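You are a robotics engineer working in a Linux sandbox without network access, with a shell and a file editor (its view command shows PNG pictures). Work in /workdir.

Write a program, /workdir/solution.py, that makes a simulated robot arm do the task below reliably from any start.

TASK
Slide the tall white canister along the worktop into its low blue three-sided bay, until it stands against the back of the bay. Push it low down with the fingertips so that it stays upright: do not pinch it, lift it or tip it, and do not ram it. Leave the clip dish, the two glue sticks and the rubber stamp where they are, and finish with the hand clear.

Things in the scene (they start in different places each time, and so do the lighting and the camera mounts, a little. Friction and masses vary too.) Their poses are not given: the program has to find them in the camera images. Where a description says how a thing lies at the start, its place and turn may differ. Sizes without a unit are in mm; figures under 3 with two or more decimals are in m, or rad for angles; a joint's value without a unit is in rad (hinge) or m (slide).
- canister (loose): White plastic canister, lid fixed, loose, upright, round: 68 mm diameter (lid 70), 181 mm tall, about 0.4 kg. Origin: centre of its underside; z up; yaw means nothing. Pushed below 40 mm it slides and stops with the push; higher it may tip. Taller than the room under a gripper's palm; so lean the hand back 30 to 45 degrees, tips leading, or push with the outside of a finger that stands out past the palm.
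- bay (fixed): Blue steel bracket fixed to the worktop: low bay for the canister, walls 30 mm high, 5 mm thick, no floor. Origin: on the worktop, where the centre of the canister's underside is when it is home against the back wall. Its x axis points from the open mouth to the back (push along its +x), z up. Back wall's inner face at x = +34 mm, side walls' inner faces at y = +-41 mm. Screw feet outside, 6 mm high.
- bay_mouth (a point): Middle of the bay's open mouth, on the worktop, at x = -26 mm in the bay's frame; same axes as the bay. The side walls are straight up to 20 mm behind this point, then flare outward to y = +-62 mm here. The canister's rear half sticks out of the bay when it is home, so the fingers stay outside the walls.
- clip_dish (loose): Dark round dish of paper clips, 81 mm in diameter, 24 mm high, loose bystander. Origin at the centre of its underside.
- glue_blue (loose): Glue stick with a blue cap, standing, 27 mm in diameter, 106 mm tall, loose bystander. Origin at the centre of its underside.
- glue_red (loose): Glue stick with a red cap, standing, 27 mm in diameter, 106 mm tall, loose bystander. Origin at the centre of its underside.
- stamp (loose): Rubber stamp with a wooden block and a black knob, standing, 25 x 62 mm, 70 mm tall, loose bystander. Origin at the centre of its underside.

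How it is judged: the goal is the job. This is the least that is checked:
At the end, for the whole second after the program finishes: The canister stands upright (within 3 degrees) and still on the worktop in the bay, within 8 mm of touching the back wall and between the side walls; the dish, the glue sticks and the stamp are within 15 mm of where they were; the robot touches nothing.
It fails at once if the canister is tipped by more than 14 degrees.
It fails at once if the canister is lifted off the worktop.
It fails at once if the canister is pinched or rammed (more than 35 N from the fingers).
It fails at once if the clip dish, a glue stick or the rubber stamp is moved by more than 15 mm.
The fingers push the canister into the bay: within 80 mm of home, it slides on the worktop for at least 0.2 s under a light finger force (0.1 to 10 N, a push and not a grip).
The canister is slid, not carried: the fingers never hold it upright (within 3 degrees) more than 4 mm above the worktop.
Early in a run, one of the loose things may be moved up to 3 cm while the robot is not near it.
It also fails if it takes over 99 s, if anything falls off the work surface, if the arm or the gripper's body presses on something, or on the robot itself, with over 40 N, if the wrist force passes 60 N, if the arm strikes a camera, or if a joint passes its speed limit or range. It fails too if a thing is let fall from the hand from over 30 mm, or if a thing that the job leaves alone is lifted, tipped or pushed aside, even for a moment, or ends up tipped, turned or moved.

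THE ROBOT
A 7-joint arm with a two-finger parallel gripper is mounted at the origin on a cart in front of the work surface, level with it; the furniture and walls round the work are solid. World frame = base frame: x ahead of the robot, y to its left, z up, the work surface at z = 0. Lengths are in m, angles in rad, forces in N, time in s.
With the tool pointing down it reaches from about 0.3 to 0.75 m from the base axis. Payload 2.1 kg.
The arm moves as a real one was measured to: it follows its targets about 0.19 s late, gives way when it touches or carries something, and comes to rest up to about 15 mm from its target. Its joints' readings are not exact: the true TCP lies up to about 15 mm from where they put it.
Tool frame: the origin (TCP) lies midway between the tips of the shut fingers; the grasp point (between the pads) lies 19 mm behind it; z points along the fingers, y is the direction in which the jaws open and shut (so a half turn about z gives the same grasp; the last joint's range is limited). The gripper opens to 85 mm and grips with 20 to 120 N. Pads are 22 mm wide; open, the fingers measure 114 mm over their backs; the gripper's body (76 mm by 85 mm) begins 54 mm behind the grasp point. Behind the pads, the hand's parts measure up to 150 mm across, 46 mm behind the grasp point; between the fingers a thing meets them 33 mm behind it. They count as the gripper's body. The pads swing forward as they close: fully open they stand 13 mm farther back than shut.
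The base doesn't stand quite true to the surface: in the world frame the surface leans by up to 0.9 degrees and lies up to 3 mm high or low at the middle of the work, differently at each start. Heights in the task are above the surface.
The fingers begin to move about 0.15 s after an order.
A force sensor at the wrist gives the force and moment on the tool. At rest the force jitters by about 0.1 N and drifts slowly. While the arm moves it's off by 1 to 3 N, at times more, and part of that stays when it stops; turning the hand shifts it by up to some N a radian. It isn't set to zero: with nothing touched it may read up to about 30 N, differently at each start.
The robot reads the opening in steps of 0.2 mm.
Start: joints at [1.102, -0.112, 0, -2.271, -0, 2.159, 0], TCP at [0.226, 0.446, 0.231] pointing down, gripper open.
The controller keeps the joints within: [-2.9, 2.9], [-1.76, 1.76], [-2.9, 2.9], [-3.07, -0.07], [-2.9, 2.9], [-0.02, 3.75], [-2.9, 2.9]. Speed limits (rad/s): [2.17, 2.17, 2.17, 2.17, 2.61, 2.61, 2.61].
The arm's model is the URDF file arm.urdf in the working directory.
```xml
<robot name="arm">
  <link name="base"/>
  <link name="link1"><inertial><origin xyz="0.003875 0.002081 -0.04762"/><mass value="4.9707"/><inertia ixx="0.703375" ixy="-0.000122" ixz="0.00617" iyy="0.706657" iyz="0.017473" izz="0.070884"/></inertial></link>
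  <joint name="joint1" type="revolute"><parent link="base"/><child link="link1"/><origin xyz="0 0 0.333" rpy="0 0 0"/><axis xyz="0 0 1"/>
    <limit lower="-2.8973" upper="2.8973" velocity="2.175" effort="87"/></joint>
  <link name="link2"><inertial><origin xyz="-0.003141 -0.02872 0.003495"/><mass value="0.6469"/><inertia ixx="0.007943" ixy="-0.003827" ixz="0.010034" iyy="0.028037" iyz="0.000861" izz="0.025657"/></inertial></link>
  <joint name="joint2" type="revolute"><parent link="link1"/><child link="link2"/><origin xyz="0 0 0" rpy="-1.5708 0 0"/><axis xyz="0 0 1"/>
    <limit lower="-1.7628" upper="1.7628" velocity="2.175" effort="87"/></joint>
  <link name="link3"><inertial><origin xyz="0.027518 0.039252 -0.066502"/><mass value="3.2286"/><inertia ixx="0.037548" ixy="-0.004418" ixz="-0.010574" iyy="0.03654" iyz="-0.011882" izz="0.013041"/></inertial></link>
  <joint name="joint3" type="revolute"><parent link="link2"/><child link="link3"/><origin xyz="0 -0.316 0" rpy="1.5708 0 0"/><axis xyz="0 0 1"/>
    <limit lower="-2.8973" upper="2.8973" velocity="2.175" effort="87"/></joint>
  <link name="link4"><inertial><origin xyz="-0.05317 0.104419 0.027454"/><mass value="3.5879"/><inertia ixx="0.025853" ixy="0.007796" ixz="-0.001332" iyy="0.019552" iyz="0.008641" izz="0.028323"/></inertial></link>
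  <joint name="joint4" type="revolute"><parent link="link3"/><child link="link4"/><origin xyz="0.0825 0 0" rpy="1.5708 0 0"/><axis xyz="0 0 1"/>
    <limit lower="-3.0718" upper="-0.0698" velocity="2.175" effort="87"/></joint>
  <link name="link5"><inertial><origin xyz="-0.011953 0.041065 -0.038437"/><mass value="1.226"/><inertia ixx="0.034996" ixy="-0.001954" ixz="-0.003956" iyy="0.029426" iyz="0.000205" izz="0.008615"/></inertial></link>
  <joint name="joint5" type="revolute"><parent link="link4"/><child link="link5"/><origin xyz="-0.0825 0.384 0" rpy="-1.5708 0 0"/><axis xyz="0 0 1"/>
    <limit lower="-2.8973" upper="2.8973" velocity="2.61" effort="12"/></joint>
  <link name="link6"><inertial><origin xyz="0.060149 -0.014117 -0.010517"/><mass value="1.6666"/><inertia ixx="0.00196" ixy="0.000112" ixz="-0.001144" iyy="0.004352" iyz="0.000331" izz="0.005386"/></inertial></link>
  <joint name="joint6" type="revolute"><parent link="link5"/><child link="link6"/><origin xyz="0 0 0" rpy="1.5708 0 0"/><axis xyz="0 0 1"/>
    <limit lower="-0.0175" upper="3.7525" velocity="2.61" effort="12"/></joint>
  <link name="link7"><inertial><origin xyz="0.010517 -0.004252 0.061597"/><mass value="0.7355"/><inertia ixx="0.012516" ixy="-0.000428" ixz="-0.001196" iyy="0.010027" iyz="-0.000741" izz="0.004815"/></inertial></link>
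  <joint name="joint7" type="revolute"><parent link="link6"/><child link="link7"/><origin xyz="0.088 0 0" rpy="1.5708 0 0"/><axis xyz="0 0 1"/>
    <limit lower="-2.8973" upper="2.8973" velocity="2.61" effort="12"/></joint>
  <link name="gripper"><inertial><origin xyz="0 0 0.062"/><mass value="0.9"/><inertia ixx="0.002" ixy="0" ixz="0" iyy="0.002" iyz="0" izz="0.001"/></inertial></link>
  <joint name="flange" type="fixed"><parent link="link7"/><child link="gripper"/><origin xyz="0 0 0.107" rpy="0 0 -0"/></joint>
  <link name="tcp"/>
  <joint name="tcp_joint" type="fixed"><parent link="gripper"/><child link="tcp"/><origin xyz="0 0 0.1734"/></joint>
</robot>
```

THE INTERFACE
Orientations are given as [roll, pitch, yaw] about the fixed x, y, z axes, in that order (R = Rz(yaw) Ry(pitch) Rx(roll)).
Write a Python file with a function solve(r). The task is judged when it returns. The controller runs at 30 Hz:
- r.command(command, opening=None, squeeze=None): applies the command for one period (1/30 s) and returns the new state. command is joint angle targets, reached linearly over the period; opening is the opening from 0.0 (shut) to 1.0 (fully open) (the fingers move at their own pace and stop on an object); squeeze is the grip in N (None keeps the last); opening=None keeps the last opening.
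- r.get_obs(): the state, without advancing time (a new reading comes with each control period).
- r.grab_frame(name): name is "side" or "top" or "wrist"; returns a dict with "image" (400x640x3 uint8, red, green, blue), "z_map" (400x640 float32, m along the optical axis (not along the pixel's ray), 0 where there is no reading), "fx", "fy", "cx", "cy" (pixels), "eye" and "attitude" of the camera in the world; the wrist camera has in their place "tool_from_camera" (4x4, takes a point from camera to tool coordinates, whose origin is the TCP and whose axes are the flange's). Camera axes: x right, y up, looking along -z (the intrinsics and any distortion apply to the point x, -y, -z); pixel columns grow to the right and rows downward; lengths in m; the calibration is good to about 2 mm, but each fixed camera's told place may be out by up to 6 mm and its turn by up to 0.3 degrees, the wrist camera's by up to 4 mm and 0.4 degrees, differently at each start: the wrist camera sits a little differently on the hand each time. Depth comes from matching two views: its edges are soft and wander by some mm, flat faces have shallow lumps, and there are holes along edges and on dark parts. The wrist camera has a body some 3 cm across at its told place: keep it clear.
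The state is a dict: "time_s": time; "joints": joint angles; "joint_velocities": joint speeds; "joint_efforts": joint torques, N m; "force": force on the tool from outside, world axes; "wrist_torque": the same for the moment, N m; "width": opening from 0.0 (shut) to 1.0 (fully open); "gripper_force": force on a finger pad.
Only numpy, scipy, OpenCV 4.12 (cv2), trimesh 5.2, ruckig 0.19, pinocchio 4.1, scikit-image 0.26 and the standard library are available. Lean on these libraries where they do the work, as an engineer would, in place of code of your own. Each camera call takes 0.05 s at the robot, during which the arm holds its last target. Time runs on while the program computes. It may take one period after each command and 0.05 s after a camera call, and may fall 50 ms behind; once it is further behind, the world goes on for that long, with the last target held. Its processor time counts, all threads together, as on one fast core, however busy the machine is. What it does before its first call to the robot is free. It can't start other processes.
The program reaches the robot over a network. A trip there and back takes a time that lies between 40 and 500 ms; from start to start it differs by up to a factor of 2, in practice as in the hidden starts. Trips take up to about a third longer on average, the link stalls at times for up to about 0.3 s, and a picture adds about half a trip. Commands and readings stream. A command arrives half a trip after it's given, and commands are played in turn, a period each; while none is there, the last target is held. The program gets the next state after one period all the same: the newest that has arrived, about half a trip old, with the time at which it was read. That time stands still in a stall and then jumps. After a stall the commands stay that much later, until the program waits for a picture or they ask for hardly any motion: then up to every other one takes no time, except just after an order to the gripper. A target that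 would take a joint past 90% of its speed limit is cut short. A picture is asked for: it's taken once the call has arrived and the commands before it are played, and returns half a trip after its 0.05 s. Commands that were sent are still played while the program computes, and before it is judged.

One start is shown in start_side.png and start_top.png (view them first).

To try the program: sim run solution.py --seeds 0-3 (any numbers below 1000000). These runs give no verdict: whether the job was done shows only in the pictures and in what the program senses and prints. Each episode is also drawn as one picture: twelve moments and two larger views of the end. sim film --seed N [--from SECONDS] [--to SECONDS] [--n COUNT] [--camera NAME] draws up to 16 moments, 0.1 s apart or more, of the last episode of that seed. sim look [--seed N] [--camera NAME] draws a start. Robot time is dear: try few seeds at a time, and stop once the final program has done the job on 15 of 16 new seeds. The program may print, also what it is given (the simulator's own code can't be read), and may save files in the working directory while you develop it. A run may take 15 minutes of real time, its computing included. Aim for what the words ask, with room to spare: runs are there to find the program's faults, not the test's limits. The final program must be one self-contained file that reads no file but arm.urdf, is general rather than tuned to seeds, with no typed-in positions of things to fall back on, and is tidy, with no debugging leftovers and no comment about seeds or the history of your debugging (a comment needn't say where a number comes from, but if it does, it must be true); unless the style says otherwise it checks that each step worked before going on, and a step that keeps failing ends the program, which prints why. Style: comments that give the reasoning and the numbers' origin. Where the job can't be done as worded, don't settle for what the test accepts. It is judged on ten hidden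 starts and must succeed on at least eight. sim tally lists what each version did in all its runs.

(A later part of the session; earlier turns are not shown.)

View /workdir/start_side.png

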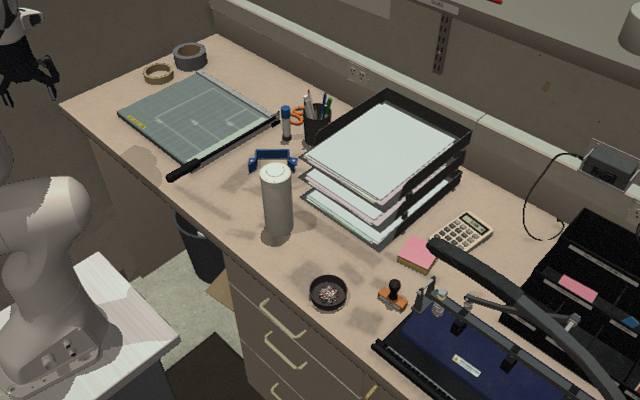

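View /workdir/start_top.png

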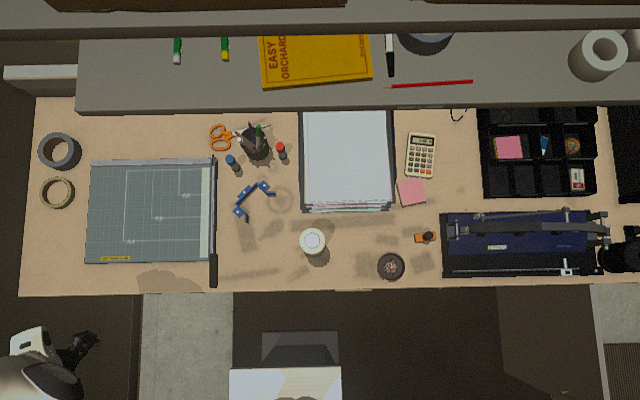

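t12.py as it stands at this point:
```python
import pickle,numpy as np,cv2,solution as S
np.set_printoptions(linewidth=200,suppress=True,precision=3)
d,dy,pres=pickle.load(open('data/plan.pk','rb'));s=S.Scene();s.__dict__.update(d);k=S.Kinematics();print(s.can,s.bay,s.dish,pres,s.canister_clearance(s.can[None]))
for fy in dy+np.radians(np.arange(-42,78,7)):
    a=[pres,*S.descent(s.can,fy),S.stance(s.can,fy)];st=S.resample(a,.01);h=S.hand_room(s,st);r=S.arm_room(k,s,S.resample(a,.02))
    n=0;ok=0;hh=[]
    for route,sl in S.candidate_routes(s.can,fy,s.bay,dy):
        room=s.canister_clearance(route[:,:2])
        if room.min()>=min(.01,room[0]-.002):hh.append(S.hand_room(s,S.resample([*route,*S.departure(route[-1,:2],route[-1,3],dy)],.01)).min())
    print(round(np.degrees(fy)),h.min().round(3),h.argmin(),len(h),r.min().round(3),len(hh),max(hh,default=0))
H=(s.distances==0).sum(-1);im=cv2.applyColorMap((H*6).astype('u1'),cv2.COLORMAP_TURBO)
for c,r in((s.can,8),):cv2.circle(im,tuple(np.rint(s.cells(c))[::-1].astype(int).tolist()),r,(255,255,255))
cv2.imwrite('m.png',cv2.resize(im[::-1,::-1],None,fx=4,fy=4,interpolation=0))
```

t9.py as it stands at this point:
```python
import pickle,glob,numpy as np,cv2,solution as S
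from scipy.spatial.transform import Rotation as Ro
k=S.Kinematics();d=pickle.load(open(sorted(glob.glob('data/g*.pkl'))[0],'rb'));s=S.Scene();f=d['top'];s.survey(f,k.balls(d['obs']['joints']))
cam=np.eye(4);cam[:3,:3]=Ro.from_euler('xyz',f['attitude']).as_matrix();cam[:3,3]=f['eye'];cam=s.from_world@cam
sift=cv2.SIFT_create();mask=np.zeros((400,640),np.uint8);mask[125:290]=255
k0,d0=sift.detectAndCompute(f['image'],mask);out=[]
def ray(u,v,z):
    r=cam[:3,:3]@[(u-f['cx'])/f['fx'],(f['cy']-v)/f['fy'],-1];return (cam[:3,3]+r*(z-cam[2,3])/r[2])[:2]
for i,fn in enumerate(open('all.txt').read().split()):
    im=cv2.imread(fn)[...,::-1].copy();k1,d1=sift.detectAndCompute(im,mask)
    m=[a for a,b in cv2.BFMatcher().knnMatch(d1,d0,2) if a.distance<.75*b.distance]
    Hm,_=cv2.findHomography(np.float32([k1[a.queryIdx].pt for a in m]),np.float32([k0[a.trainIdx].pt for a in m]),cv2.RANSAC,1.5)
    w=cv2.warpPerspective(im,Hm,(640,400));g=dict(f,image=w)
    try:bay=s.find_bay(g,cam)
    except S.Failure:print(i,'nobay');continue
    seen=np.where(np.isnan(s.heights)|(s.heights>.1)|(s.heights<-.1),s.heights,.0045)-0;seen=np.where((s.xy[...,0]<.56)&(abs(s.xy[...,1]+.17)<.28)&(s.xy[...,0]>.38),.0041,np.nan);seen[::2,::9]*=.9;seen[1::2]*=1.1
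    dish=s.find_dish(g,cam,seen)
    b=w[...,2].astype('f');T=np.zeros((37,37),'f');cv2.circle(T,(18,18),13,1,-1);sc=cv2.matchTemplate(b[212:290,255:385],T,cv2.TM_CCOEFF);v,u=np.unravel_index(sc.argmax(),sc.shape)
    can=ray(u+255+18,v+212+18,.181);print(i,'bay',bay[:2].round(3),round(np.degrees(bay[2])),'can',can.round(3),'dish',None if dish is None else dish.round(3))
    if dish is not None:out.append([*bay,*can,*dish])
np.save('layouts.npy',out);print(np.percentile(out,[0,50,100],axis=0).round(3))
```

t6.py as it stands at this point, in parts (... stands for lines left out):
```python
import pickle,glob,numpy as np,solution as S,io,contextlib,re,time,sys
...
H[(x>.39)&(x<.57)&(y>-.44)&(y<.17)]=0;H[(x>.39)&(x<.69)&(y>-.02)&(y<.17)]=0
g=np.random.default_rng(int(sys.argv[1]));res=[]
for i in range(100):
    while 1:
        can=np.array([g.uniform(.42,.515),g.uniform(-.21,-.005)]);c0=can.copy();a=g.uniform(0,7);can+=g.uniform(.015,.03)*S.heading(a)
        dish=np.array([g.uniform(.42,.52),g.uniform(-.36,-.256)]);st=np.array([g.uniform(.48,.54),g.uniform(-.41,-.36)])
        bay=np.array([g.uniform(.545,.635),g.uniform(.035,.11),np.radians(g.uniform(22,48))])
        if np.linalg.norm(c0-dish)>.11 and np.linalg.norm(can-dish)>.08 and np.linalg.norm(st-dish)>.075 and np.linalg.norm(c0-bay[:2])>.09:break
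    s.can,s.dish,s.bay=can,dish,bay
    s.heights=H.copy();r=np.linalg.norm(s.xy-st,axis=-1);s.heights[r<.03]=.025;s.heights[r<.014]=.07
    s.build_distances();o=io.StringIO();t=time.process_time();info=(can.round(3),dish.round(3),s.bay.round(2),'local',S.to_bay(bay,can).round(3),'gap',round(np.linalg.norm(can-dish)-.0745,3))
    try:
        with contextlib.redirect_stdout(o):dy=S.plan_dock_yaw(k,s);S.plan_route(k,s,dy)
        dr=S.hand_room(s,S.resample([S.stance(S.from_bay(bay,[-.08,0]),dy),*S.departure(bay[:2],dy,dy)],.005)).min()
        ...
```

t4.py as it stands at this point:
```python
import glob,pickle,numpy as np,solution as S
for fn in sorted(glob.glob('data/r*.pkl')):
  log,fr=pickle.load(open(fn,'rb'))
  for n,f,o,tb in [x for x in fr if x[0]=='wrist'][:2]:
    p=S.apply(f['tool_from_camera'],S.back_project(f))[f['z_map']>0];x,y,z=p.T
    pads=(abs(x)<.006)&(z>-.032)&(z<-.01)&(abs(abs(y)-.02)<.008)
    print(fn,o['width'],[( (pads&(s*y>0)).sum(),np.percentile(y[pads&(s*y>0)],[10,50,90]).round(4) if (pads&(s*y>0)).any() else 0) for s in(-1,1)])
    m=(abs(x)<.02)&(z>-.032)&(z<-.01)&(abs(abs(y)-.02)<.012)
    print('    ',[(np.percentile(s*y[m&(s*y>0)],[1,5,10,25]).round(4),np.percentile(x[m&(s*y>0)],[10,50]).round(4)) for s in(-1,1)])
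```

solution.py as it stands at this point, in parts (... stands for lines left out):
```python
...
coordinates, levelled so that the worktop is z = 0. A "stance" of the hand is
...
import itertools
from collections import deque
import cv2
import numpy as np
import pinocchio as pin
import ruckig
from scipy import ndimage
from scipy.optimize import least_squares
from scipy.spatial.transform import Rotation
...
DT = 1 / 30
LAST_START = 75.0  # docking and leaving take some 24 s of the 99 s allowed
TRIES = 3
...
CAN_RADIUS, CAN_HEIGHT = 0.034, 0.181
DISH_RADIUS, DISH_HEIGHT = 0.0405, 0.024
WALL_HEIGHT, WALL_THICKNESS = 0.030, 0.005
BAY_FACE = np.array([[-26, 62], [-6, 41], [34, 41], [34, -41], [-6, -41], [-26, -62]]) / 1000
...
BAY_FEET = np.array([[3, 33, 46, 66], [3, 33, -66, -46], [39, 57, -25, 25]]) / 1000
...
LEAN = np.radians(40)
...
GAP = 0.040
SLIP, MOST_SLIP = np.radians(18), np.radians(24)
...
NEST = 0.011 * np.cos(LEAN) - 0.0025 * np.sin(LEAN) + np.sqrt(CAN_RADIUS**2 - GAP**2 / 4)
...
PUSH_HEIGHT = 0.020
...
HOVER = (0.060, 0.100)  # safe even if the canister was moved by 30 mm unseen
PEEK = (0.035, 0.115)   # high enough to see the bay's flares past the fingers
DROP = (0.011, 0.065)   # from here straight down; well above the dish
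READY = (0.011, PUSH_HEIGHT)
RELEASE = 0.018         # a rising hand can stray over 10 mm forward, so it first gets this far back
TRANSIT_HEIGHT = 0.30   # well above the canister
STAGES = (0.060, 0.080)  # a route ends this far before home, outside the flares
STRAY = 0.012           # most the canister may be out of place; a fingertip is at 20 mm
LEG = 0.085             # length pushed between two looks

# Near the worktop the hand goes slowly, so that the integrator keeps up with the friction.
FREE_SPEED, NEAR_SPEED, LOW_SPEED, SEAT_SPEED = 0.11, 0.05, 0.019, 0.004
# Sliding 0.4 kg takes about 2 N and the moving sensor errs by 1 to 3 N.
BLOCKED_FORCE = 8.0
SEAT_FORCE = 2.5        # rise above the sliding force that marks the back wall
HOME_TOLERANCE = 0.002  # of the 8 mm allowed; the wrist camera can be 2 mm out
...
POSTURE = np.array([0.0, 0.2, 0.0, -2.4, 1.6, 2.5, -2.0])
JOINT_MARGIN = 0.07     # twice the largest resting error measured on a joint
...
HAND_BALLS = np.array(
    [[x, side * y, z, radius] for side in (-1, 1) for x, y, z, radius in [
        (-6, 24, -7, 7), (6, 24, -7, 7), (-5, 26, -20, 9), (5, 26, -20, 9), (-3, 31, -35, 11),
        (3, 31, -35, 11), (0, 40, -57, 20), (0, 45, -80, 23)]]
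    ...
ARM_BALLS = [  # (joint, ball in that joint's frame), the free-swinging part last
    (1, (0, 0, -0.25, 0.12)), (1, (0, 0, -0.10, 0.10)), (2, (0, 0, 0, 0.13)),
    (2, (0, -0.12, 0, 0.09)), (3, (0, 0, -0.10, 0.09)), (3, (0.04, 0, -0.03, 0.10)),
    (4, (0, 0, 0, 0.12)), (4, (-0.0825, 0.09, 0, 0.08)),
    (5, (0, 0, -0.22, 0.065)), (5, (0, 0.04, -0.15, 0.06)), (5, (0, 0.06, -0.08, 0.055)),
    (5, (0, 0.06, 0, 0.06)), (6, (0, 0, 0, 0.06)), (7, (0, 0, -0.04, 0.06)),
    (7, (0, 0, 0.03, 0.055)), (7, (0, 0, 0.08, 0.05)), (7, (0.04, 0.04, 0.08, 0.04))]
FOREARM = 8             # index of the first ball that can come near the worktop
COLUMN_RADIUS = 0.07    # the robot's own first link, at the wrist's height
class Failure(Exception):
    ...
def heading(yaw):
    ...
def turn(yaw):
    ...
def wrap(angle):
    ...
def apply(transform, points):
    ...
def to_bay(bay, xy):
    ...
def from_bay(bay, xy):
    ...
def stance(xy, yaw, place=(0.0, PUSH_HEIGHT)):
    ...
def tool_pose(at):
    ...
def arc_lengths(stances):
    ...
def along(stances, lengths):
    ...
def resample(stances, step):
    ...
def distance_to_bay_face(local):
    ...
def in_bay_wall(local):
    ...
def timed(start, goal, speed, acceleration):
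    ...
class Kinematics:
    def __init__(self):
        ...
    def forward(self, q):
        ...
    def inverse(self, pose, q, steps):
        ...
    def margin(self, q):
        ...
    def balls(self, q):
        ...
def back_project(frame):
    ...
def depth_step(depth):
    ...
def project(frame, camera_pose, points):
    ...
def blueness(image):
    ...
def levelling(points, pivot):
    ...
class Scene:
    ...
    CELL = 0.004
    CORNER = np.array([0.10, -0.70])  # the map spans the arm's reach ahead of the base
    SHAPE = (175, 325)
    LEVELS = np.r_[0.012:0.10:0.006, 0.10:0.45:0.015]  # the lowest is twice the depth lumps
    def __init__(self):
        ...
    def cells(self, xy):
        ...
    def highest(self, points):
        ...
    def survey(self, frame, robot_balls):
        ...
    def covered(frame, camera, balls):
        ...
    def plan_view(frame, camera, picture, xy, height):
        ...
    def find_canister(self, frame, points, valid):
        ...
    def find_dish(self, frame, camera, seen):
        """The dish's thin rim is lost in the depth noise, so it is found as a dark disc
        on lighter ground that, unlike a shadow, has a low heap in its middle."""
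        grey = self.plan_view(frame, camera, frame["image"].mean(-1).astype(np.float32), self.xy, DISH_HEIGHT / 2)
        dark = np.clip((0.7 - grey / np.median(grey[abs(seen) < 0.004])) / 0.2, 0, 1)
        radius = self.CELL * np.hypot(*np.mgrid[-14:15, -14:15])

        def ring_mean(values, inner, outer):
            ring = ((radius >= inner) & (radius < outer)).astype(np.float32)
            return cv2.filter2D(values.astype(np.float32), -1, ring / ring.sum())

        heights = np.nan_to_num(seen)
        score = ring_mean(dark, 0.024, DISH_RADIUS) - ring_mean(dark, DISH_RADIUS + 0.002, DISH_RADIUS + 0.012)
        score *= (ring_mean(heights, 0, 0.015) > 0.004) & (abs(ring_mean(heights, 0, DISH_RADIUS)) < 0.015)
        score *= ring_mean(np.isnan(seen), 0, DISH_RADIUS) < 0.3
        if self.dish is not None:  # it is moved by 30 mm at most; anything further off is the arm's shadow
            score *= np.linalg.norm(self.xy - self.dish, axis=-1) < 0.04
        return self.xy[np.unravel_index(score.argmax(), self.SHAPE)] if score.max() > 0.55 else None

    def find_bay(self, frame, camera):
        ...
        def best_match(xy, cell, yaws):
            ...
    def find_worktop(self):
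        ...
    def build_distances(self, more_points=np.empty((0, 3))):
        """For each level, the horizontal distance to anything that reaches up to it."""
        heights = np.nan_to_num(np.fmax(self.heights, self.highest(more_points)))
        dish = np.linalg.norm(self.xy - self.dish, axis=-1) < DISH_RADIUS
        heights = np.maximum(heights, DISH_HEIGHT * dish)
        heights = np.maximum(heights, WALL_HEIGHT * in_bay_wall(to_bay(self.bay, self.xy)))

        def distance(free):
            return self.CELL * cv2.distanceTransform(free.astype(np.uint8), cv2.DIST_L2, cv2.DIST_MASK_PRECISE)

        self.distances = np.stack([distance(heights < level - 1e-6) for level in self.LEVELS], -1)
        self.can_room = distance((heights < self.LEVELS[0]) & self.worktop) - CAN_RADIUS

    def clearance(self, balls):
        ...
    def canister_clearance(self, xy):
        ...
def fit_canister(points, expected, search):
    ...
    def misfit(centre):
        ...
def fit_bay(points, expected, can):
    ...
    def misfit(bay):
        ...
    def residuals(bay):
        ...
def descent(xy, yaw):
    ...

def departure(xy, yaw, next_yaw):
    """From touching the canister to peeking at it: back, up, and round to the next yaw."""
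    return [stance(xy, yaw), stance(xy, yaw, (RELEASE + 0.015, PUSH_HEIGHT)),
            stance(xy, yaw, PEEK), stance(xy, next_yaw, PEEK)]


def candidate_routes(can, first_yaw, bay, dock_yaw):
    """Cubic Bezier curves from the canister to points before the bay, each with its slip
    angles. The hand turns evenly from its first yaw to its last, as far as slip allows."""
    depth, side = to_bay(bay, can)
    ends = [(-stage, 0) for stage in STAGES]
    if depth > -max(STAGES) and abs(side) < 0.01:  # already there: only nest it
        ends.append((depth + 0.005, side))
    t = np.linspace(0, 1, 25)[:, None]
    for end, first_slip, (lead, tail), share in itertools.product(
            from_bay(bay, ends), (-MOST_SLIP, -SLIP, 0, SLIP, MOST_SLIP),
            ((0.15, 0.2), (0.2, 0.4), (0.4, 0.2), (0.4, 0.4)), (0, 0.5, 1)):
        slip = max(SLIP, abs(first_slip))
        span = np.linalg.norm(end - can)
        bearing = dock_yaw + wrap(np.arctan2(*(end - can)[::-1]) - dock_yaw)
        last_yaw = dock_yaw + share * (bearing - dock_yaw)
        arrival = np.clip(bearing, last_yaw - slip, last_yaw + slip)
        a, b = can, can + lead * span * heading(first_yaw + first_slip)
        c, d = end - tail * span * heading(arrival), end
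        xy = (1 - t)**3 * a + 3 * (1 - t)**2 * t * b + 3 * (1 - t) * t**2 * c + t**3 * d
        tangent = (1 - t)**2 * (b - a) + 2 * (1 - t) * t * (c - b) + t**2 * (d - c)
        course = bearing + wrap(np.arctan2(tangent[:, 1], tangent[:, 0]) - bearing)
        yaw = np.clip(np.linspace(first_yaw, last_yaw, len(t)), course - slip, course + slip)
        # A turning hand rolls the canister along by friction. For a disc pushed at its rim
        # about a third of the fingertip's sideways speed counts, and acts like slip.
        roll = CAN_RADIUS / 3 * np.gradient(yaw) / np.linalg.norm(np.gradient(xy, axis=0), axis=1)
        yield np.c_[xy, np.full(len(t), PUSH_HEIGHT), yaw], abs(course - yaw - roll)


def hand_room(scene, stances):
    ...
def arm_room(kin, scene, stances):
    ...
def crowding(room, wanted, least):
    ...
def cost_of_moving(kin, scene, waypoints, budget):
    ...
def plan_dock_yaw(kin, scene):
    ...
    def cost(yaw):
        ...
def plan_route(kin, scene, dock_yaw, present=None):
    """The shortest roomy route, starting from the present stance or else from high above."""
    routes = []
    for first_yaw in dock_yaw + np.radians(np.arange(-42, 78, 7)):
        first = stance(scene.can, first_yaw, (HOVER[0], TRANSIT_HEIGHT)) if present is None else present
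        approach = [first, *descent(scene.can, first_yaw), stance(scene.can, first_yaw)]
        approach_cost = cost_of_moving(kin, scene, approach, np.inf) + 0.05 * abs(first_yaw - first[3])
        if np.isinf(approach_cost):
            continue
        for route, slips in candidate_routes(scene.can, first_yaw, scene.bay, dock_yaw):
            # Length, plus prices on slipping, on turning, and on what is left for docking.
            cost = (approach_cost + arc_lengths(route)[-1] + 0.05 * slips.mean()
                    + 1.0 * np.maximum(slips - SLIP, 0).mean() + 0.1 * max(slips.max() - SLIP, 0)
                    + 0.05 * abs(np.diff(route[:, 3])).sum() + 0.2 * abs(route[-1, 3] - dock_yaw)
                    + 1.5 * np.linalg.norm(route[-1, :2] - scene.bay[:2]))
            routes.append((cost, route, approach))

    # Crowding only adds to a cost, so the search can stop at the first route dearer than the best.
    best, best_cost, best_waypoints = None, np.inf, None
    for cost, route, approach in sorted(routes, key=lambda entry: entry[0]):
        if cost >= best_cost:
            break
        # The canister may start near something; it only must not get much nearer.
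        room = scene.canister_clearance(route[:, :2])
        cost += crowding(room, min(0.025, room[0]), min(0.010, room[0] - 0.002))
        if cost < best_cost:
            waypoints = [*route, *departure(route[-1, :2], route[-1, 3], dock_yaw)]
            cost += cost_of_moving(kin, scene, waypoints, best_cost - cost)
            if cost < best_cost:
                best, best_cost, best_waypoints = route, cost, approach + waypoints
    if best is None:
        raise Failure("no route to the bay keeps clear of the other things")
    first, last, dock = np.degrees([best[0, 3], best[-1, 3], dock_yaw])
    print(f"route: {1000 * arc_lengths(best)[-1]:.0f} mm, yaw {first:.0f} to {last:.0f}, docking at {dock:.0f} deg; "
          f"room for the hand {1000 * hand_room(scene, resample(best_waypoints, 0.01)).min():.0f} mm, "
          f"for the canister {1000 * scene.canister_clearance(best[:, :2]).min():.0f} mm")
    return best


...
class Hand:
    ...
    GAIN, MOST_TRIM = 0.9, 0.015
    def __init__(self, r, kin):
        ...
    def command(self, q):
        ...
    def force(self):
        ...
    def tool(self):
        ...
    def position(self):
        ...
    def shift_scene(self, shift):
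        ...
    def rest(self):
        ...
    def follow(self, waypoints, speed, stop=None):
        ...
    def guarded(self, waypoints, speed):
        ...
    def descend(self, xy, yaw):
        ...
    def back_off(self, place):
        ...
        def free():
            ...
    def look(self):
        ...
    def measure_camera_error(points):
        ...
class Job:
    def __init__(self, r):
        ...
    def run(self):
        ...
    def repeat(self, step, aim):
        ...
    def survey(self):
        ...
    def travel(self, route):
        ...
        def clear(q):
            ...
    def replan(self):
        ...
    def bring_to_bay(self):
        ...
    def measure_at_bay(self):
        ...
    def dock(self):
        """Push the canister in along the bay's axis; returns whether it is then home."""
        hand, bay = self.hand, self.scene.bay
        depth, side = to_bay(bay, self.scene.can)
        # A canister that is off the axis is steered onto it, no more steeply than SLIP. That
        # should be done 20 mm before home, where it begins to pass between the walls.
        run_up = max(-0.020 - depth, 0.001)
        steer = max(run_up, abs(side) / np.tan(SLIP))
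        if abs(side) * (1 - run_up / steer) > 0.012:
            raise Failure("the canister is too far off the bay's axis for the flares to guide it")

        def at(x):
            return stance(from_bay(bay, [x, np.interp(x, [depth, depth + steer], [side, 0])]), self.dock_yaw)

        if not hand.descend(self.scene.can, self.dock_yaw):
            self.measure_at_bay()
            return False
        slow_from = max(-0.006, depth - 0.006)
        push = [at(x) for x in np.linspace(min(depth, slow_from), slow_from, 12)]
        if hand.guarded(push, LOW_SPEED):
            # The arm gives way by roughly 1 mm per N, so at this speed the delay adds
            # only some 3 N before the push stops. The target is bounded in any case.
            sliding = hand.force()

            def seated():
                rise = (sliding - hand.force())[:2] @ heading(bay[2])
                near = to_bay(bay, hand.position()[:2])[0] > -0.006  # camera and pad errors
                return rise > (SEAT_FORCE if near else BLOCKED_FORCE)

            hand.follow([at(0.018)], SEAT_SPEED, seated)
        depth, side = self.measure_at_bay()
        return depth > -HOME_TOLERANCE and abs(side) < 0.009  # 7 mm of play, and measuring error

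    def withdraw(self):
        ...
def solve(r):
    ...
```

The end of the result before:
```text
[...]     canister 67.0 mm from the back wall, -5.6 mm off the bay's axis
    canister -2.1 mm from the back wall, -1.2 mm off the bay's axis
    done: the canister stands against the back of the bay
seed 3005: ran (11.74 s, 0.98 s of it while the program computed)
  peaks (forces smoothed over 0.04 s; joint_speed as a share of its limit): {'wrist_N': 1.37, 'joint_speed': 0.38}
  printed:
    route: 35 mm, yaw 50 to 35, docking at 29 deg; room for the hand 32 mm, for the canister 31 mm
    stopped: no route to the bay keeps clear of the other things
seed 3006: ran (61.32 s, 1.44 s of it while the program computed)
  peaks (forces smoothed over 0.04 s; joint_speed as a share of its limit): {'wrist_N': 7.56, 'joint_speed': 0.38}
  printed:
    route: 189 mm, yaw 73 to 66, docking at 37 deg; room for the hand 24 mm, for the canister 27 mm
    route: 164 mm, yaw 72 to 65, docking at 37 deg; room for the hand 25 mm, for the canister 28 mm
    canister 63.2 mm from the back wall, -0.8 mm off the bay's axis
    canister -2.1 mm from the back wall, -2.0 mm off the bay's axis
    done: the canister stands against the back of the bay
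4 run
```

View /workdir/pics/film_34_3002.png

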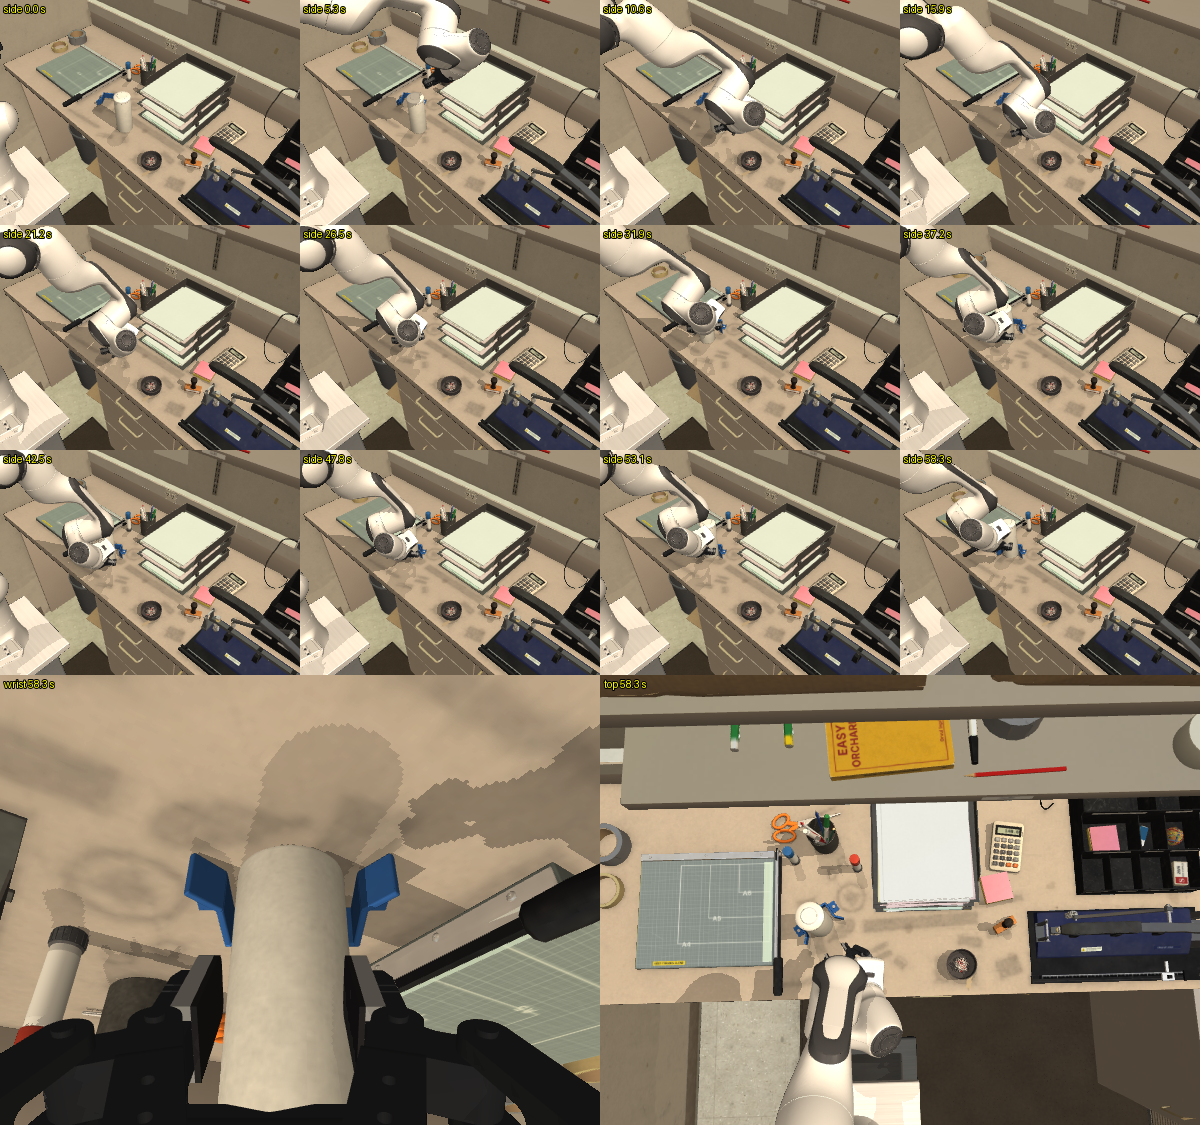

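```bash
cd /workdir; cat solution.py wrap.txt > dev.py; sim run dev.py --seeds 3005; echo "print(S.to_bay(s.bay,s.can))" >> t12.py; python3 t12.py
```

View /workdir/m.png

```text
seed 3005: ran (11.71 s, 0.99 s of it while the program computed)
  peaks (forces smoothed over 0.04 s; joint_speed as a share of its limit): {'wrist_N': 1.37, 'joint_speed': 0.38}
  printed:
    [0.5]   can True [ 0.5591 -0.0008] dish [ 0.516 -0.288] bay [0.622 0.054 0.716]
    [0.7] route: 35 mm, yaw 50 to 35, docking at 29 deg; room for the hand 32 mm, for the canister 31 mm
    [7.8]   can True [0.5617 0.0287] dish [ 0.516 -0.288] bay [0.622 0.054 0.716]
    [7.8]   fit-exp (hand frame) [-0.1 -5.7] z 97.4 base [ 0.1 -0.1 12.5] cam [0.1 0.6 0. ]
    [8.4] stopped: no route to the bay keeps clear of the other things
    [10.2] bay [0.622      0.054      0.71558499]
    [10.2] data/r1799219532871.pkl
seed 3005 drawn, picture: /workdir/pics/film_39_3005.png
1 run
[0.562 0.029] [0.622 0.054 0.716] [ 0.516 -0.288] [ 0.516 -0.043  0.093  0.873] [0.018]
-13 0.03 26 27 -1.0 120 0.0233858540508161
-6 0.033 25 26 -1.0 120 0.02184441105016889
1 0.037 0 24 -1.0 120 0.02184441105016889
8 0.037 1 23 -1.0 120 0.0233858540508161
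15 0.028 21 22 0.091 120 0.01983281918729531
22 0.017 19 20 0.092 120 0.016878179336331973
29 0.009 18 19 0.092 120 0.00884441105016889
36 -0.004 17 18 0.085 120 -0.004074239604324643
43 -0.011 15 17 0.074 120 -0.010745025136759654
50 -0.014 13 16 0.06 120 -0.012891369847359491
57 -0.008 15 16 0.047 120 -0.012128735045842763
64 -0.018 16 17 0.033 120 -0.01825884799760369
71 -0.023 17 18 0.02 120 -0.023337883783097046
78 -0.023 18 19 0.01 120 -0.023337883783097046
85 -0.023 11 21 0.002 120 -0.02369368901745915
92 -0.023 12 22 -0.014 120 -0.023337883783097046
99 -0.036 21 23 -0.031 120 -0.035055727796238105
106 -0.045 17 25 -0.036 120 -0.03999999977767584
[-0.062  0.021]
```

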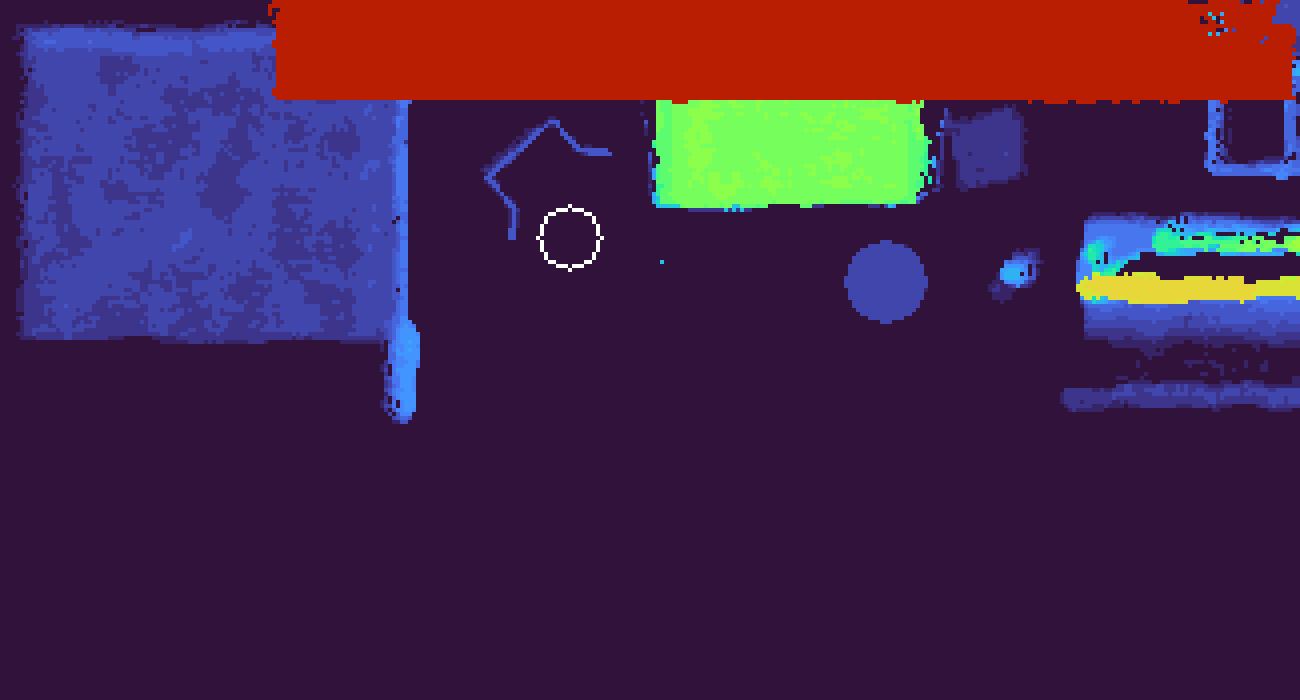

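```bash
cd /workdir; for s in $(seq 60 139); do sim look --seed $s --camera top; done | sed 's/picture: //' >> all.txt; python3 - <<'E'
t=open('t9.py').read()
a=t.index("    b=w[...,2]");b=t.index("    can=ray")
t=t[:a]+"""    b=w[...,2].astype('f');T=np.zeros((37,37),'f');cv2.circle(T,(18,18),13,1,-1);sc=cv2.matchTemplate(b[185:295,245:395],T,cv2.TM_CCOEFF_NORMED);v,u=np.unravel_index(sc.argmax(),sc.shape);v-=27;u-=10
"""+t[b:]
t=t.replace("print(i,'bay',bay[:2].round(3),round(np.degrees(bay[2])),'can',can.round(3),'dish',None if dish is None else dish.round(3))","(can[0]>.515 or dish is None) and print(i,'bay',bay[:2].round(3),round(np.degrees(bay[2])),'can',can.round(3),S.to_bay(bay,can).round(3),dish,sc.max().round(2))")
t+="out=np.array(out);print(np.sort(np.linalg.norm(out[:,3:5]-out[:,:2],axis=1))[:10],np.sort(np.linalg.norm(out[:,3:5]-out[:,5:],axis=1))[:10])"
open('t9.py','w').write(t)
E
python3 t9.py
```

```text
1 bay [0.606 0.055] 47 can [ 0.485 -0.076] [-0.179 -0.001] None 0.89
4 bay [0.628 0.05 ] 25 can [ 0.45  -0.115] [-0.23  -0.076] None 0.92
10 bay [0.602 0.055] 27 can [ 0.451 -0.195] [-0.247 -0.156] None 0.89
12 bay [0.63 0.07] 27 can [ 0.437 -0.101] [-0.25  -0.063] None 0.89
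13 bay [0.633 0.047] 29 can [ 0.46  -0.008] [-0.178  0.037] None 0.9
14 bay [0.598 0.095] 45 can [ 0.519 -0.043] [-0.153 -0.042] None 0.87
15 bay [0.568 0.071] 23 can [ 0.519 -0.176] [-0.141 -0.208] [ 0.448 -0.272] 0.88
20 bay [0.589 0.102] 36 can [ 0.481 -0.126] [-0.221 -0.121] None 0.85
21 bay [0.624 0.061] 25 can [ 0.459 -0.029] [-0.187 -0.014] None 0.88
23 bay [0.586 0.05 ] 26 can [ 0.52  -0.008] [-0.085 -0.024] None 0.87
26 bay [0.557 0.085] 41 can [ 0.469 -0.094] [-0.184 -0.077] None 0.88
28 bay [0.607 0.06 ] 24 can [ 0.506 -0.069] [-0.144 -0.077] None 0.9
31 bay [0.615 0.052] 35 can [ 0.515 -0.124] [-0.183 -0.087] [ 0.472 -0.32 ] 0.89
32 bay [0.565 0.103] 30 can [ 0.473 -0.024] [-0.144 -0.062] None 0.85
33 bay [0.582 0.091] 29 can [ 0.521 -0.082] [-0.137 -0.122] [ 0.448 -0.296] 0.87
36 bay [0.567 0.093] 32 can [ 0.443 -0.102] [-0.209 -0.097] None 0.92
39 bay [0.629 0.092] 30 can [ 0.47  -0.045] [-0.207 -0.037] None 0.86
40 bay [0.589 0.065] 24 can [ 0.493 -0.063] [-0.14  -0.078] None 0.88
42 bay [0.619 0.044] 40 can [ 0.516 -0.05 ] [-0.139 -0.005] [ 0.44  -0.312] 0.88
45 bay [0.577 0.04 ] 44 can [ 0.516 -0.097] [-0.139 -0.057] [ 0.448 -0.28 ] 0.88
46 bay [0.588 0.069] 39 can [ 0.518 -0.1  ] [-0.161 -0.087] [ 0.46 -0.26] 0.88
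47 bay [0.589 0.04 ] 25 can [ 0.498 -0.074] [-0.131 -0.064] None 0.91
48 bay [0.614 0.1  ] 40 can [ 0.462 -0.008] [-0.186  0.016] None 0.88
54 bay [0.548 0.037] 38 can [ 0.473 -0.146] [-0.171 -0.1  ] None 0.89
55 bay [0.608 0.109] 28 can [ 0.516 -0.087] [-0.175 -0.128] [ 0.432 -0.308] 0.85
56 bay [0.621 0.075] 41 can [ 0.518 -0.09 ] [-0.186 -0.057] [ 0.452 -0.332] 0.9
57 bay [0.576 0.105] 32 can [ 0.503 -0.199] [-0.221 -0.221] None 0.89
59 bay [0.556 0.079] 32 can [ 0.515 -0.113] [-0.136 -0.141] [ 0.428 -0.32 ] 0.9
63 bay [0.606 0.072] 36 can [ 0.5   -0.105] [-0.189 -0.082] None 0.9
64 bay [0.622 0.051] 30 can [ 0.466 -0.107] [-0.215 -0.057] None 0.89
68 bay [0.574 0.102] 38 can [ 0.464 -0.055] [-0.184 -0.055] None 0.86
71 bay [0.608 0.043] 40 can [ 0.46  -0.146] [-0.235 -0.052] None 0.86
73 bay [0.613 0.033] 49 can [ 0.455 -0.115] [-0.215  0.02 ] None 0.87
74 bay [0.597 0.058] 40 can [ 0.441 -0.042] [-0.184  0.024] None 0.9
75 bay [0.555 0.101] 40 can [ 0.457 -0.026] [-0.157 -0.035] None 0.85
77 bay [0.567 0.056] 31 can [ 0.465 -0.164] [-0.201 -0.136] None 0.89
78 bay [0.617 0.109] 44 can [ 0.519 -0.04 ] [-0.174 -0.039] [ 0.48 -0.28] 0.86
82 bay [0.579 0.074] 49 can [ 0.487 -0.081] [-0.177 -0.034] None 0.89
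83 bay [0.545 0.008] 30 can [ 0.439 -0.133] [-0.162 -0.067] None 0.89
84 bay [0.617 0.082] 46 can [ 0.522 -0.058] [-0.167 -0.03 ] [ 0.484 -0.296] 0.89
85 bay [0.63  0.059] 35 can [ 0.536 -0.006] [-0.114  0.001] [ 0.444 -0.312] 0.88
86 bay [0.582 0.058] 32 can [ 0.456 -0.084] [-0.182 -0.052] None 0.91
94 bay [0.599 0.07 ] 24 can [ 0.518 -0.095] [-0.14  -0.119] [ 0.44 -0.32] 0.89
96 bay [0.587 0.089] 35 can [ 0.497 -0.121] [-0.194 -0.12 ] None 0.91
101 bay [0.627 0.079] 38 can [ 0.511 -0.074] [-0.185 -0.05 ] None 0.89
102 bay [0.55  0.101] 30 can [ 0.489 -0.1  ] [-0.153 -0.143] None 0.89
104 bay [0.571 0.063] 26 can [ 0.52  -0.029] [-0.087 -0.061] [ 0.46 -0.28] 0.9
105 bay [0.622 0.068] 36 can [ 0.497 -0.128] [-0.217 -0.085] None 0.9
106 bay [0.604 0.065] 34 can [ 0.495 -0.092] [-0.179 -0.067] None 0.58
110 bay [0.62  0.064] 36 can [ 0.521 -0.066] [-0.156 -0.047] [ 0.48  -0.288] 0.84
112 bay [0.577 0.044] 23 can [ 0.464 -0.078] [-0.152 -0.068] None 0.88
113 bay [0.626 0.082] 38 can [ 0.533 -0.003] [-0.126 -0.009] [ 0.48  -0.284] 0.87
114 bay [0.611 0.052] 41 can [ 0.522 -0.019] [-0.113  0.005] None 0.87
115 bay [0.565 0.063] 44 can [ 0.501 -0.181] [-0.214 -0.133] None 0.9
120 bay [0.584 0.049] 40 can [ 0.468 -0.136] [-0.207 -0.069] None 0.88
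124 bay [0.623 0.082] 42 can [ 0.525 -0.043] [-0.157 -0.027] None 0.86
125 bay [0.627 0.111] 27 can [ 0.468 -0.011] [-0.197 -0.036] None 0.85
128 bay [0.58  0.069] 33 can [ 0.441 -0.037] [-0.174 -0.013] None 0.82
138 bay [0.583 0.084] 47 can [ 0.458 -0.11 ] [-0.227 -0.041] None 0.88
139 bay [0.572 0.061] 25 can [ 0.452 -0.133] [-0.189 -0.127] None 0.85
[[ 0.539  0.028  0.393  0.413 -0.212  0.42  -0.332]
 [ 0.596  0.07   0.62   0.479 -0.099  0.452 -0.304]
 [ 0.646  0.11   0.838  0.536  0.025  0.484 -0.26 ]]
[0.09905377 0.10580731 0.11440798 0.12603728 0.12611936 0.13570271
 0.13913365 0.13933744 0.14593996 0.14863934] [0.10683563 0.10711617 0.11727593 0.11947521 0.12218623 0.12460429
 0.126742   0.12687168 0.1289095  0.12957382]
```

```bash
cd /workdir; python3 - <<'E'
exec(open('ed.py').read())
rep('''    ends = [(-stage, 0) for stage in STAGES]
    if depth > -max(STAGES) and abs(side) < 0.01:  # already there: only nest it
        ends.append((depth + 0.005, side))
''','''    ends = [(-stage, 0) for stage in STAGES]
    if depth > -0.10:  # too near for a bend: also try stopping nearer, and a short push straight ahead
        ends += [(-0.045, 0), (-0.045, np.clip(side, -0.01, 0.01)), to_bay(bay, can + 0.005 * heading(first_yaw))]
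    ends = [end for end in ends if steering(*end)[1] < FLARE_CATCH / 2]
''')
rep('''def candidate_routes''','''def steering(depth, side):
    """For a canister at (depth, side) in the bay's frame: the length over which the last push
    steers it onto the axis, no more steeply than SLIP, and how far off the axis it still
    is 20 mm before home, where it begins to pass between the walls."""
    run_up = max(-0.020 - depth, 0.001)
    length = max(run_up, abs(side) / np.tan(SLIP))
    return length, abs(side) * (1 - run_up / length)


def candidate_routes''')
a=s.index("        # A canister that is off the axis is steered onto it");b=s.index('''            raise Failure("the canister is too far off''')
s=s[:a]+'''        steer, miss = steering(depth, side)
        if miss > FLARE_CATCH:
'''+s[b:]
rep("STRAY = 0.012 ","FLARE_CATCH = 0.016     # off-axis error that the bay can absorb: 7 mm of play, and under half the flare\nSTRAY = 0.012 ")
rep('''            # Length, plus prices on slipping, on turning, and on what is left for docking.
''','''            # Length, plus prices on slipping, on turning, and on ending off the first stage.
''')
rep("+ 1.5 * np.linalg.norm(route[-1, :2] - scene.bay[:2]))","+ 1.5 * np.linalg.norm(route[-1, :2] - from_bay(scene.bay, [-STAGES[0], 0])))")
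rep('''        dish = np.linalg.norm(self.xy - self.dish''','''        # Real things fill at least three neighbouring cells; smaller specks are stray depths.
        heights = np.minimum(heights, ndimage.rank_filter(heights, -3, size=3))
        dish = np.linalg.norm(self.xy - self.dish''')
save()
t=open('t6.py').read()
t=t.replace("        if np.linalg.norm(c0-dish)","        if i%4==0:c1=S.from_bay(bay,[-g.uniform(.08,.125),g.uniform(-.025,.01)]);can=c1+can-c0;c0=c1\n        if np.linalg.norm(c0-dish)").replace(">.09:break",">(.09 if i%4 else .08):break")
open('t6.py','w').write(t)
E
export OMP_NUM_THREADS=1; for i in 0 1 2 3; do python3 t6.py $i > o$i.txt & done; wait; cat o[0-3].txt
sed -i 's/    dish=s.find_dish/    s.dish=None;dish=s.find_dish/' t9.py; python3 t9.py | grep -c None
```

```text
tight [ 0.509 -0.212] [ 0.438 -0.29 ] [0.63 0.05 0.62] local [-0.25  -0.144] gap 0.031 [277, 44, 23, 23, 5, 26, 17, -12, 0.1]
tight [ 0.492 -0.188] [ 0.443 -0.282] [0.55 0.06 0.62] local [-0.195 -0.168] gap 0.031 [220, 64, 61, 36, 5, 32, 27, 0, 0.1]
tight [ 0.393 -0.14 ] [ 0.427 -0.279] [0.58 0.06 0.49] local [-0.26  -0.092] gap 0.068 [229, 63, 28, 28, 26, -5, 25, 0, 0.3]
tight [ 0.4   -0.055] [ 0.44  -0.263] [0.6 0.1 0.6] local [-0.251 -0.016] gap 0.138 [208, 76, 34, 34, 59, 2, 25, 0, 0.2]
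tight [ 0.406 -0.026] [ 0.51  -0.334] [0.56 0.07 0.71] local [-0.177  0.024] gap 0.251 [153, 76, 41, 41, 69, 8, 25, 0, 0.2]
100 [[  5.   37.   23.   20.    5.   -5.   13.  -18.    0.1]
 [ 10.7  52.8  26.   23.   18.   16.   17.  -12.    0.2]
 [147.   66.   42.5  35.   37.   33.   25.    0.    0.3]
 [230.4  78.1  68.1  46.   69.   34.   29.   12.    0.4]
 [304.   88.   76.   48.   73.   35.   29.   12.    0.8]]
FAIL [ 0.489 -0.213] [ 0.426 -0.293] [0.57 0.1  0.62] local [-0.245 -0.208] gap 0.027 no route to the bay keeps clear of the other things 0.1
tight [ 0.457 -0.053] [ 0.42  -0.289] [0.62 0.05 0.83] local [-0.188  0.053] gap 0.164 [161, 65, 30, 30, 31, 23, 8, -18, 0.2]
tight [ 0.555 -0.034] [ 0.427 -0.298] [0.63 0.04 0.71] local [-0.109 -0.008] gap 0.218 [56, 50, 36, 22, 20, 11, 11, -18, 0.2]
tight [ 0.408 -0.006] [ 0.498 -0.26 ] [0.61 0.09 0.59] local [-0.22   0.036] gap 0.195 [219, 83, 34, 34, 59, 10, 25, 0, 0.2]
tight [ 0.452 -0.127] [ 0.425 -0.339] [0.63 0.05 0.79] local [-0.248  0.003] gap 0.14 [198, 55, 27, 27, 27, 16, 8, -18, 0.3]
99 [[  5.   49.   19.   19.   17.   10.    8.  -18.    0.2]
 [  5.   51.   23.9  22.9  21.   19.6  16.8 -12.    0.2]
 [145.   65.   43.   33.   43.   33.   25.    0.    0.3]
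 [252.4  78.1  65.   45.1  68.1  35.   29.    0.6   0.4]
 [279.   87.   74.   47.   72.   37.   29.   12.    0.7]]
tight [ 0.586 -0.024] [ 0.44  -0.307] [0.63 0.04 0.72] local [-0.077 -0.023] gap 0.244 [5, 37, 37, 23, 16, -4, 12, -18, 0.2]
tight [ 0.408 -0.061] [ 0.435 -0.349] [0.62 0.11 0.45] local [-0.261 -0.064] gap 0.215 [230, 75, 26, 26, 69, 10, 25, 0, 0.2]
tight [ 0.553 -0.043] [ 0.508 -0.263] [0.63 0.04 0.58] local [-0.114 -0.029] gap 0.151 [70, 57, 39, 15, 24, 10, 15, -18, 0.2]
tight [ 0.468 -0.189] [ 0.421 -0.282] [0.59 0.1  0.8 ] local [-0.297 -0.115] gap 0.03 [296, 116, 46, 46, 7, 31, 25, 0, 0.5]
100 [[  5.   37.   19.   15.    7.   -4.   12.  -18.    0.2]
 [  5.   51.   23.   22.   21.   20.8  15.  -12.    0.2]
 [147.5  63.   40.   34.   44.   33.   25.    0.    0.3]
 [249.4  76.   65.   45.   69.   35.   29.    0.    0.4]
 [304.  116.   75.   47.   77.   45.   29.   12.    0.5]]
tight [ 0.535 -0.056] [ 0.429 -0.297] [0.55 0.08 0.66] local [-0.098 -0.102] gap 0.189 [121, 73, 69, 38, 9, 10, 27, 0, 0.6]
FAIL [ 0.474 -0.179] [ 0.422 -0.263] [0.57 0.07 0.69] local [-0.234 -0.131] gap 0.025 no route to the bay keeps clear of the other things 0.1
tight [ 0.475 -0.173] [ 0.48  -0.272] [0.57 0.11 0.69] local [-0.248 -0.16 ] gap 0.025 [264, 39, 60, 39, 8, 25, 29, 0, 0.2]
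FAIL [0.589 0.002] [ 0.446 -0.31 ] [0.63 0.09 0.79] local [-0.088 -0.035] gap 0.269 no route to the bay keeps clear of the other things 0.4
98 [[  5.   39.   18.   20.    8.   10.   12.  -18.    0.1]
 [  5.   54.8  22.7  23.   19.   21.7  17.  -12.    0.2]
 [136.5  64.   40.   34.   46.5  33.   25.    0.    0.3]
 [247.6  74.1  66.1  46.   69.   35.   29.    0.    0.3]
 [286.   81.   72.   47.   73.   37.   29.   12.    0.6]]
1
```

```bash
cd /workdir; python3 t9.py | grep None; sim run solution.py --seeds 3005,4000-4002 | grep -v drawn
```

```text
71 bay [0.608 0.043] 40 can [ 0.46  -0.146] [-0.235 -0.052] None 0.86
seed 3005: ran (50.93 s, 1.91 s of it while the program computed)
  peaks (forces smoothed over 0.04 s; joint_speed as a share of its limit): {'wrist_N': 5.78, 'joint_speed': 0.38}
  printed:
    route: 35 mm, yaw 50 to 35, docking at 29 deg; room for the hand 32 mm, for the canister 31 mm
    route: 5 mm, yaw 29 to 29, docking at 29 deg; room for the hand 52 mm, for the canister 17 mm
    route: 5 mm, yaw 29 to 29, docking at 29 deg; room for the hand 56 mm, for the canister 17 mm
    canister 56.9 mm from the back wall, 20.9 mm off the bay's axis
    canister -1.7 mm from the back wall, 1.5 mm off the bay's axis
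    done: the canister stands against the back of the bay
seed 4000: ran (66.83 s, 1.53 s of it while the program computed)
  peaks (forces smoothed over 0.04 s; joint_speed as a share of its limit): {'wrist_N': 7.43, 'joint_speed': 0.38}
  printed:
    route: 253 mm, yaw 64 to 43, docking at 42 deg; room for the hand 22 mm, for the canister 34 mm
    route: 244 mm, yaw 64 to 43, docking at 42 deg; room for the hand 21 mm, for the canister 27 mm
    canister 74.2 mm from the back wall, 0.5 mm off the bay's axis
    canister -1.8 mm from the back wall, 0.6 mm off the bay's axis
    done: the canister stands against the back of the bay
seed 4001: ran (67.4 s, 1.65 s of it while the program computed)
  peaks (forces smoothed over 0.04 s; joint_speed as a share of its limit): {'wrist_N': 6.56, 'joint_speed': 0.38}
  printed:
    route: 208 mm, yaw 67 to 25, docking at 25 deg; room for the hand 69 mm, for the canister 32 mm
    route: 217 mm, yaw 46 to 25, docking at 25 deg; room for the hand 69 mm, for the canister 18 mm
    route: 218 mm, yaw 46 to 25, docking at 25 deg; room for the hand 69 mm, for the canister 16 mm
    canister 65.8 mm from the back wall, -3.3 mm off the bay's axis
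    canister -2.3 mm from the back wall, -0.7 mm off the bay's axis
    done: the canister stands against the back of the bay
seed 4002: ran (66.02 s, 1.62 s of it while the program computed)
  peaks (forces smoothed over 0.04 s; joint_speed as a share of its limit): {'wrist_N': 6.28, 'joint_speed': 0.38}
  printed:
    route: 189 mm, yaw 50 to 47, docking at 29 deg; room for the hand 34 mm, for the canister 32 mm
    route: 195 mm, yaw 50 to 49, docking at 29 deg; room for the hand 24 mm, for the canister 33 mm
    canister 70.2 mm from the back wall, -4.6 mm off the bay's axis
    canister -1.7 mm from the back wall, -0.1 mm off the bay's axis
    done: the canister stands against the back of the bay
4 run
```

```bash
cd /workdir; python3 - <<'E'
s=open('solution.py').read()
open('soldbg.py','w').write(s.replace("        return self.xy[np.unravel_index(score.argmax()","        Dd.append(score.max())\n        return self.xy[np.unravel_index(score.argmax()")+"\nDd=[]\n")
import cv2
cv2.imwrite('m.png',cv2.resize(cv2.imread(open('all.txt').read().split()[71])[170:310,220:460],None,fx=4,fy=4))
E
sed 's/solution as S/soldbg as S/' t9.py > t9b.py; echo "print(np.sort(S.Dd).round(2)[:15],np.argsort(S.Dd)[:15]-1)" >> t9b.py; python3 t9b.py | tail -3
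```

View /workdir/m.png

```text
  File "/workdir/t9b.py", line 22
    out=np.array(out);print(np.sort(np.linalg.norm(out[:,3:5]-out[:,:2],axis=1))[:10],np.sort(np.linalg.norm(out[:,3:5]-out[:,5:],axis=1))[:10])print(np.sort(S.Dd).round(2)[:15],np.argsort(S.Dd)[:15]-1)
                                                                                                                                                ^^^^^
SyntaxError: invalid syntax
```

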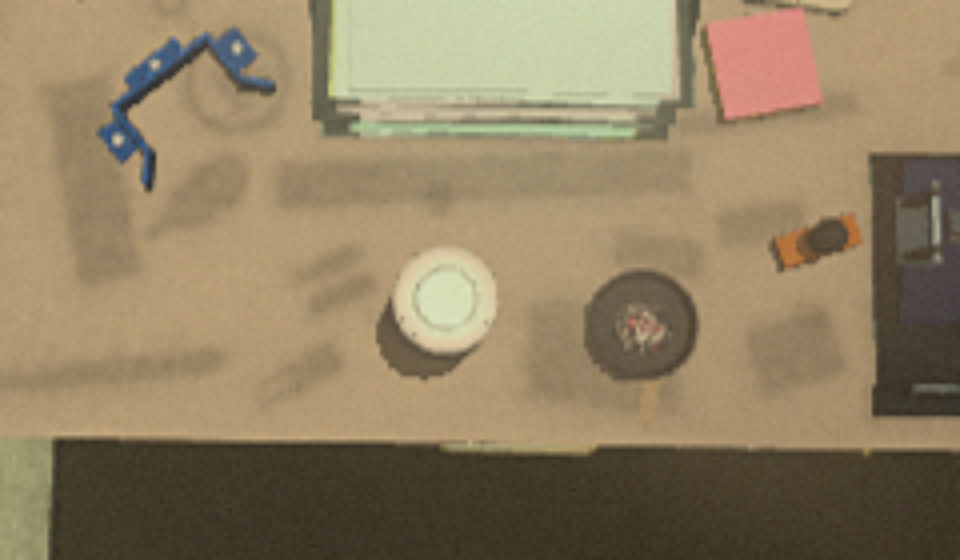

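```bash
cd /workdir; python3 - <<'E'
exec(open('ed.py').read())
rep('''        dark = np.clip((0.7 - grey''','''        # Stains on the worktop are about 0.8 times as bright as it, the dish 0.6 at most.
        dark = np.clip((0.8 - grey''')
rep("ring_mean(heights, 0, 0.015) > 0.004","ring_mean(heights, 0, 0.015) > 0.006")
rep("score.max() > 0.55","score.max() > 0.45")
save()
open('soldbg.py','w').write(s.replace("        return self.xy[np.unravel_index(score.argmax()","        i=np.unravel_index(score.argmax(), self.SHAPE);Dd.append(score.max());Hh.append((ring_mean(heights,0,.015)[i],(score*(np.linalg.norm(self.xy-self.xy[i],axis=-1)>.05)).max()))\n        return self.xy[np.unravel_index(score.argmax()")+"\nDd=[];Hh=[]\n")
t=open('t9.py').read().replace('solution as S','soldbg as S').replace("dish=s.find_dish(g,cam,seen)","seen=np.where(np.isnan(seen),seen,.008);seen[::5,::3]*=.4;dish=s.find_dish(g,cam,seen)")
open('t9b.py','w').write(t+"\nprint(np.sort(S.Dd).round(2)[:15],np.sort(np.array(S.Hh)[:,1]).round(2)[-15:])\n")
E
python3 t9b.py | tail -2
python3 - <<'E'
import glob,pickle,numpy as np,soldbg as S
k=S.Kinematics()
for fn in sorted(glob.glob('data/r*.pkl')):
    log,fr=pickle.load(open(fn,'rb'));s=S.Scene();s.survey(fr[0][1],k.balls(fr[0][2]['joints']))
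print(np.round(S.Dd,2),np.round(S.Hh,3).T)
E
```

```text
 0.76] [0.52 0.52 0.53 0.53 0.55 0.55 0.56 0.59 0.59 0.61 0.63 0.63 0.65 0.65
 0.68]
[0.9  0.9  0.94 0.92 0.92 0.94 0.9  0.95 0.95 0.94 0.9  0.95 0.92 0.94
 0.92 0.94 0.94 0.72 0.97] [[0.013 0.013 0.011 0.01  0.01  0.011 0.011 0.012 0.012 0.012 0.011 0.012
  0.011 0.011 0.011 0.011 0.011 0.011 0.01 ]
 [0.362 0.362 0.358 0.371 0.371 0.358 0.371 0.355 0.35  0.356 0.371 0.355
  0.362 0.368 0.362 0.358 0.368 0.357 0.377]]
```

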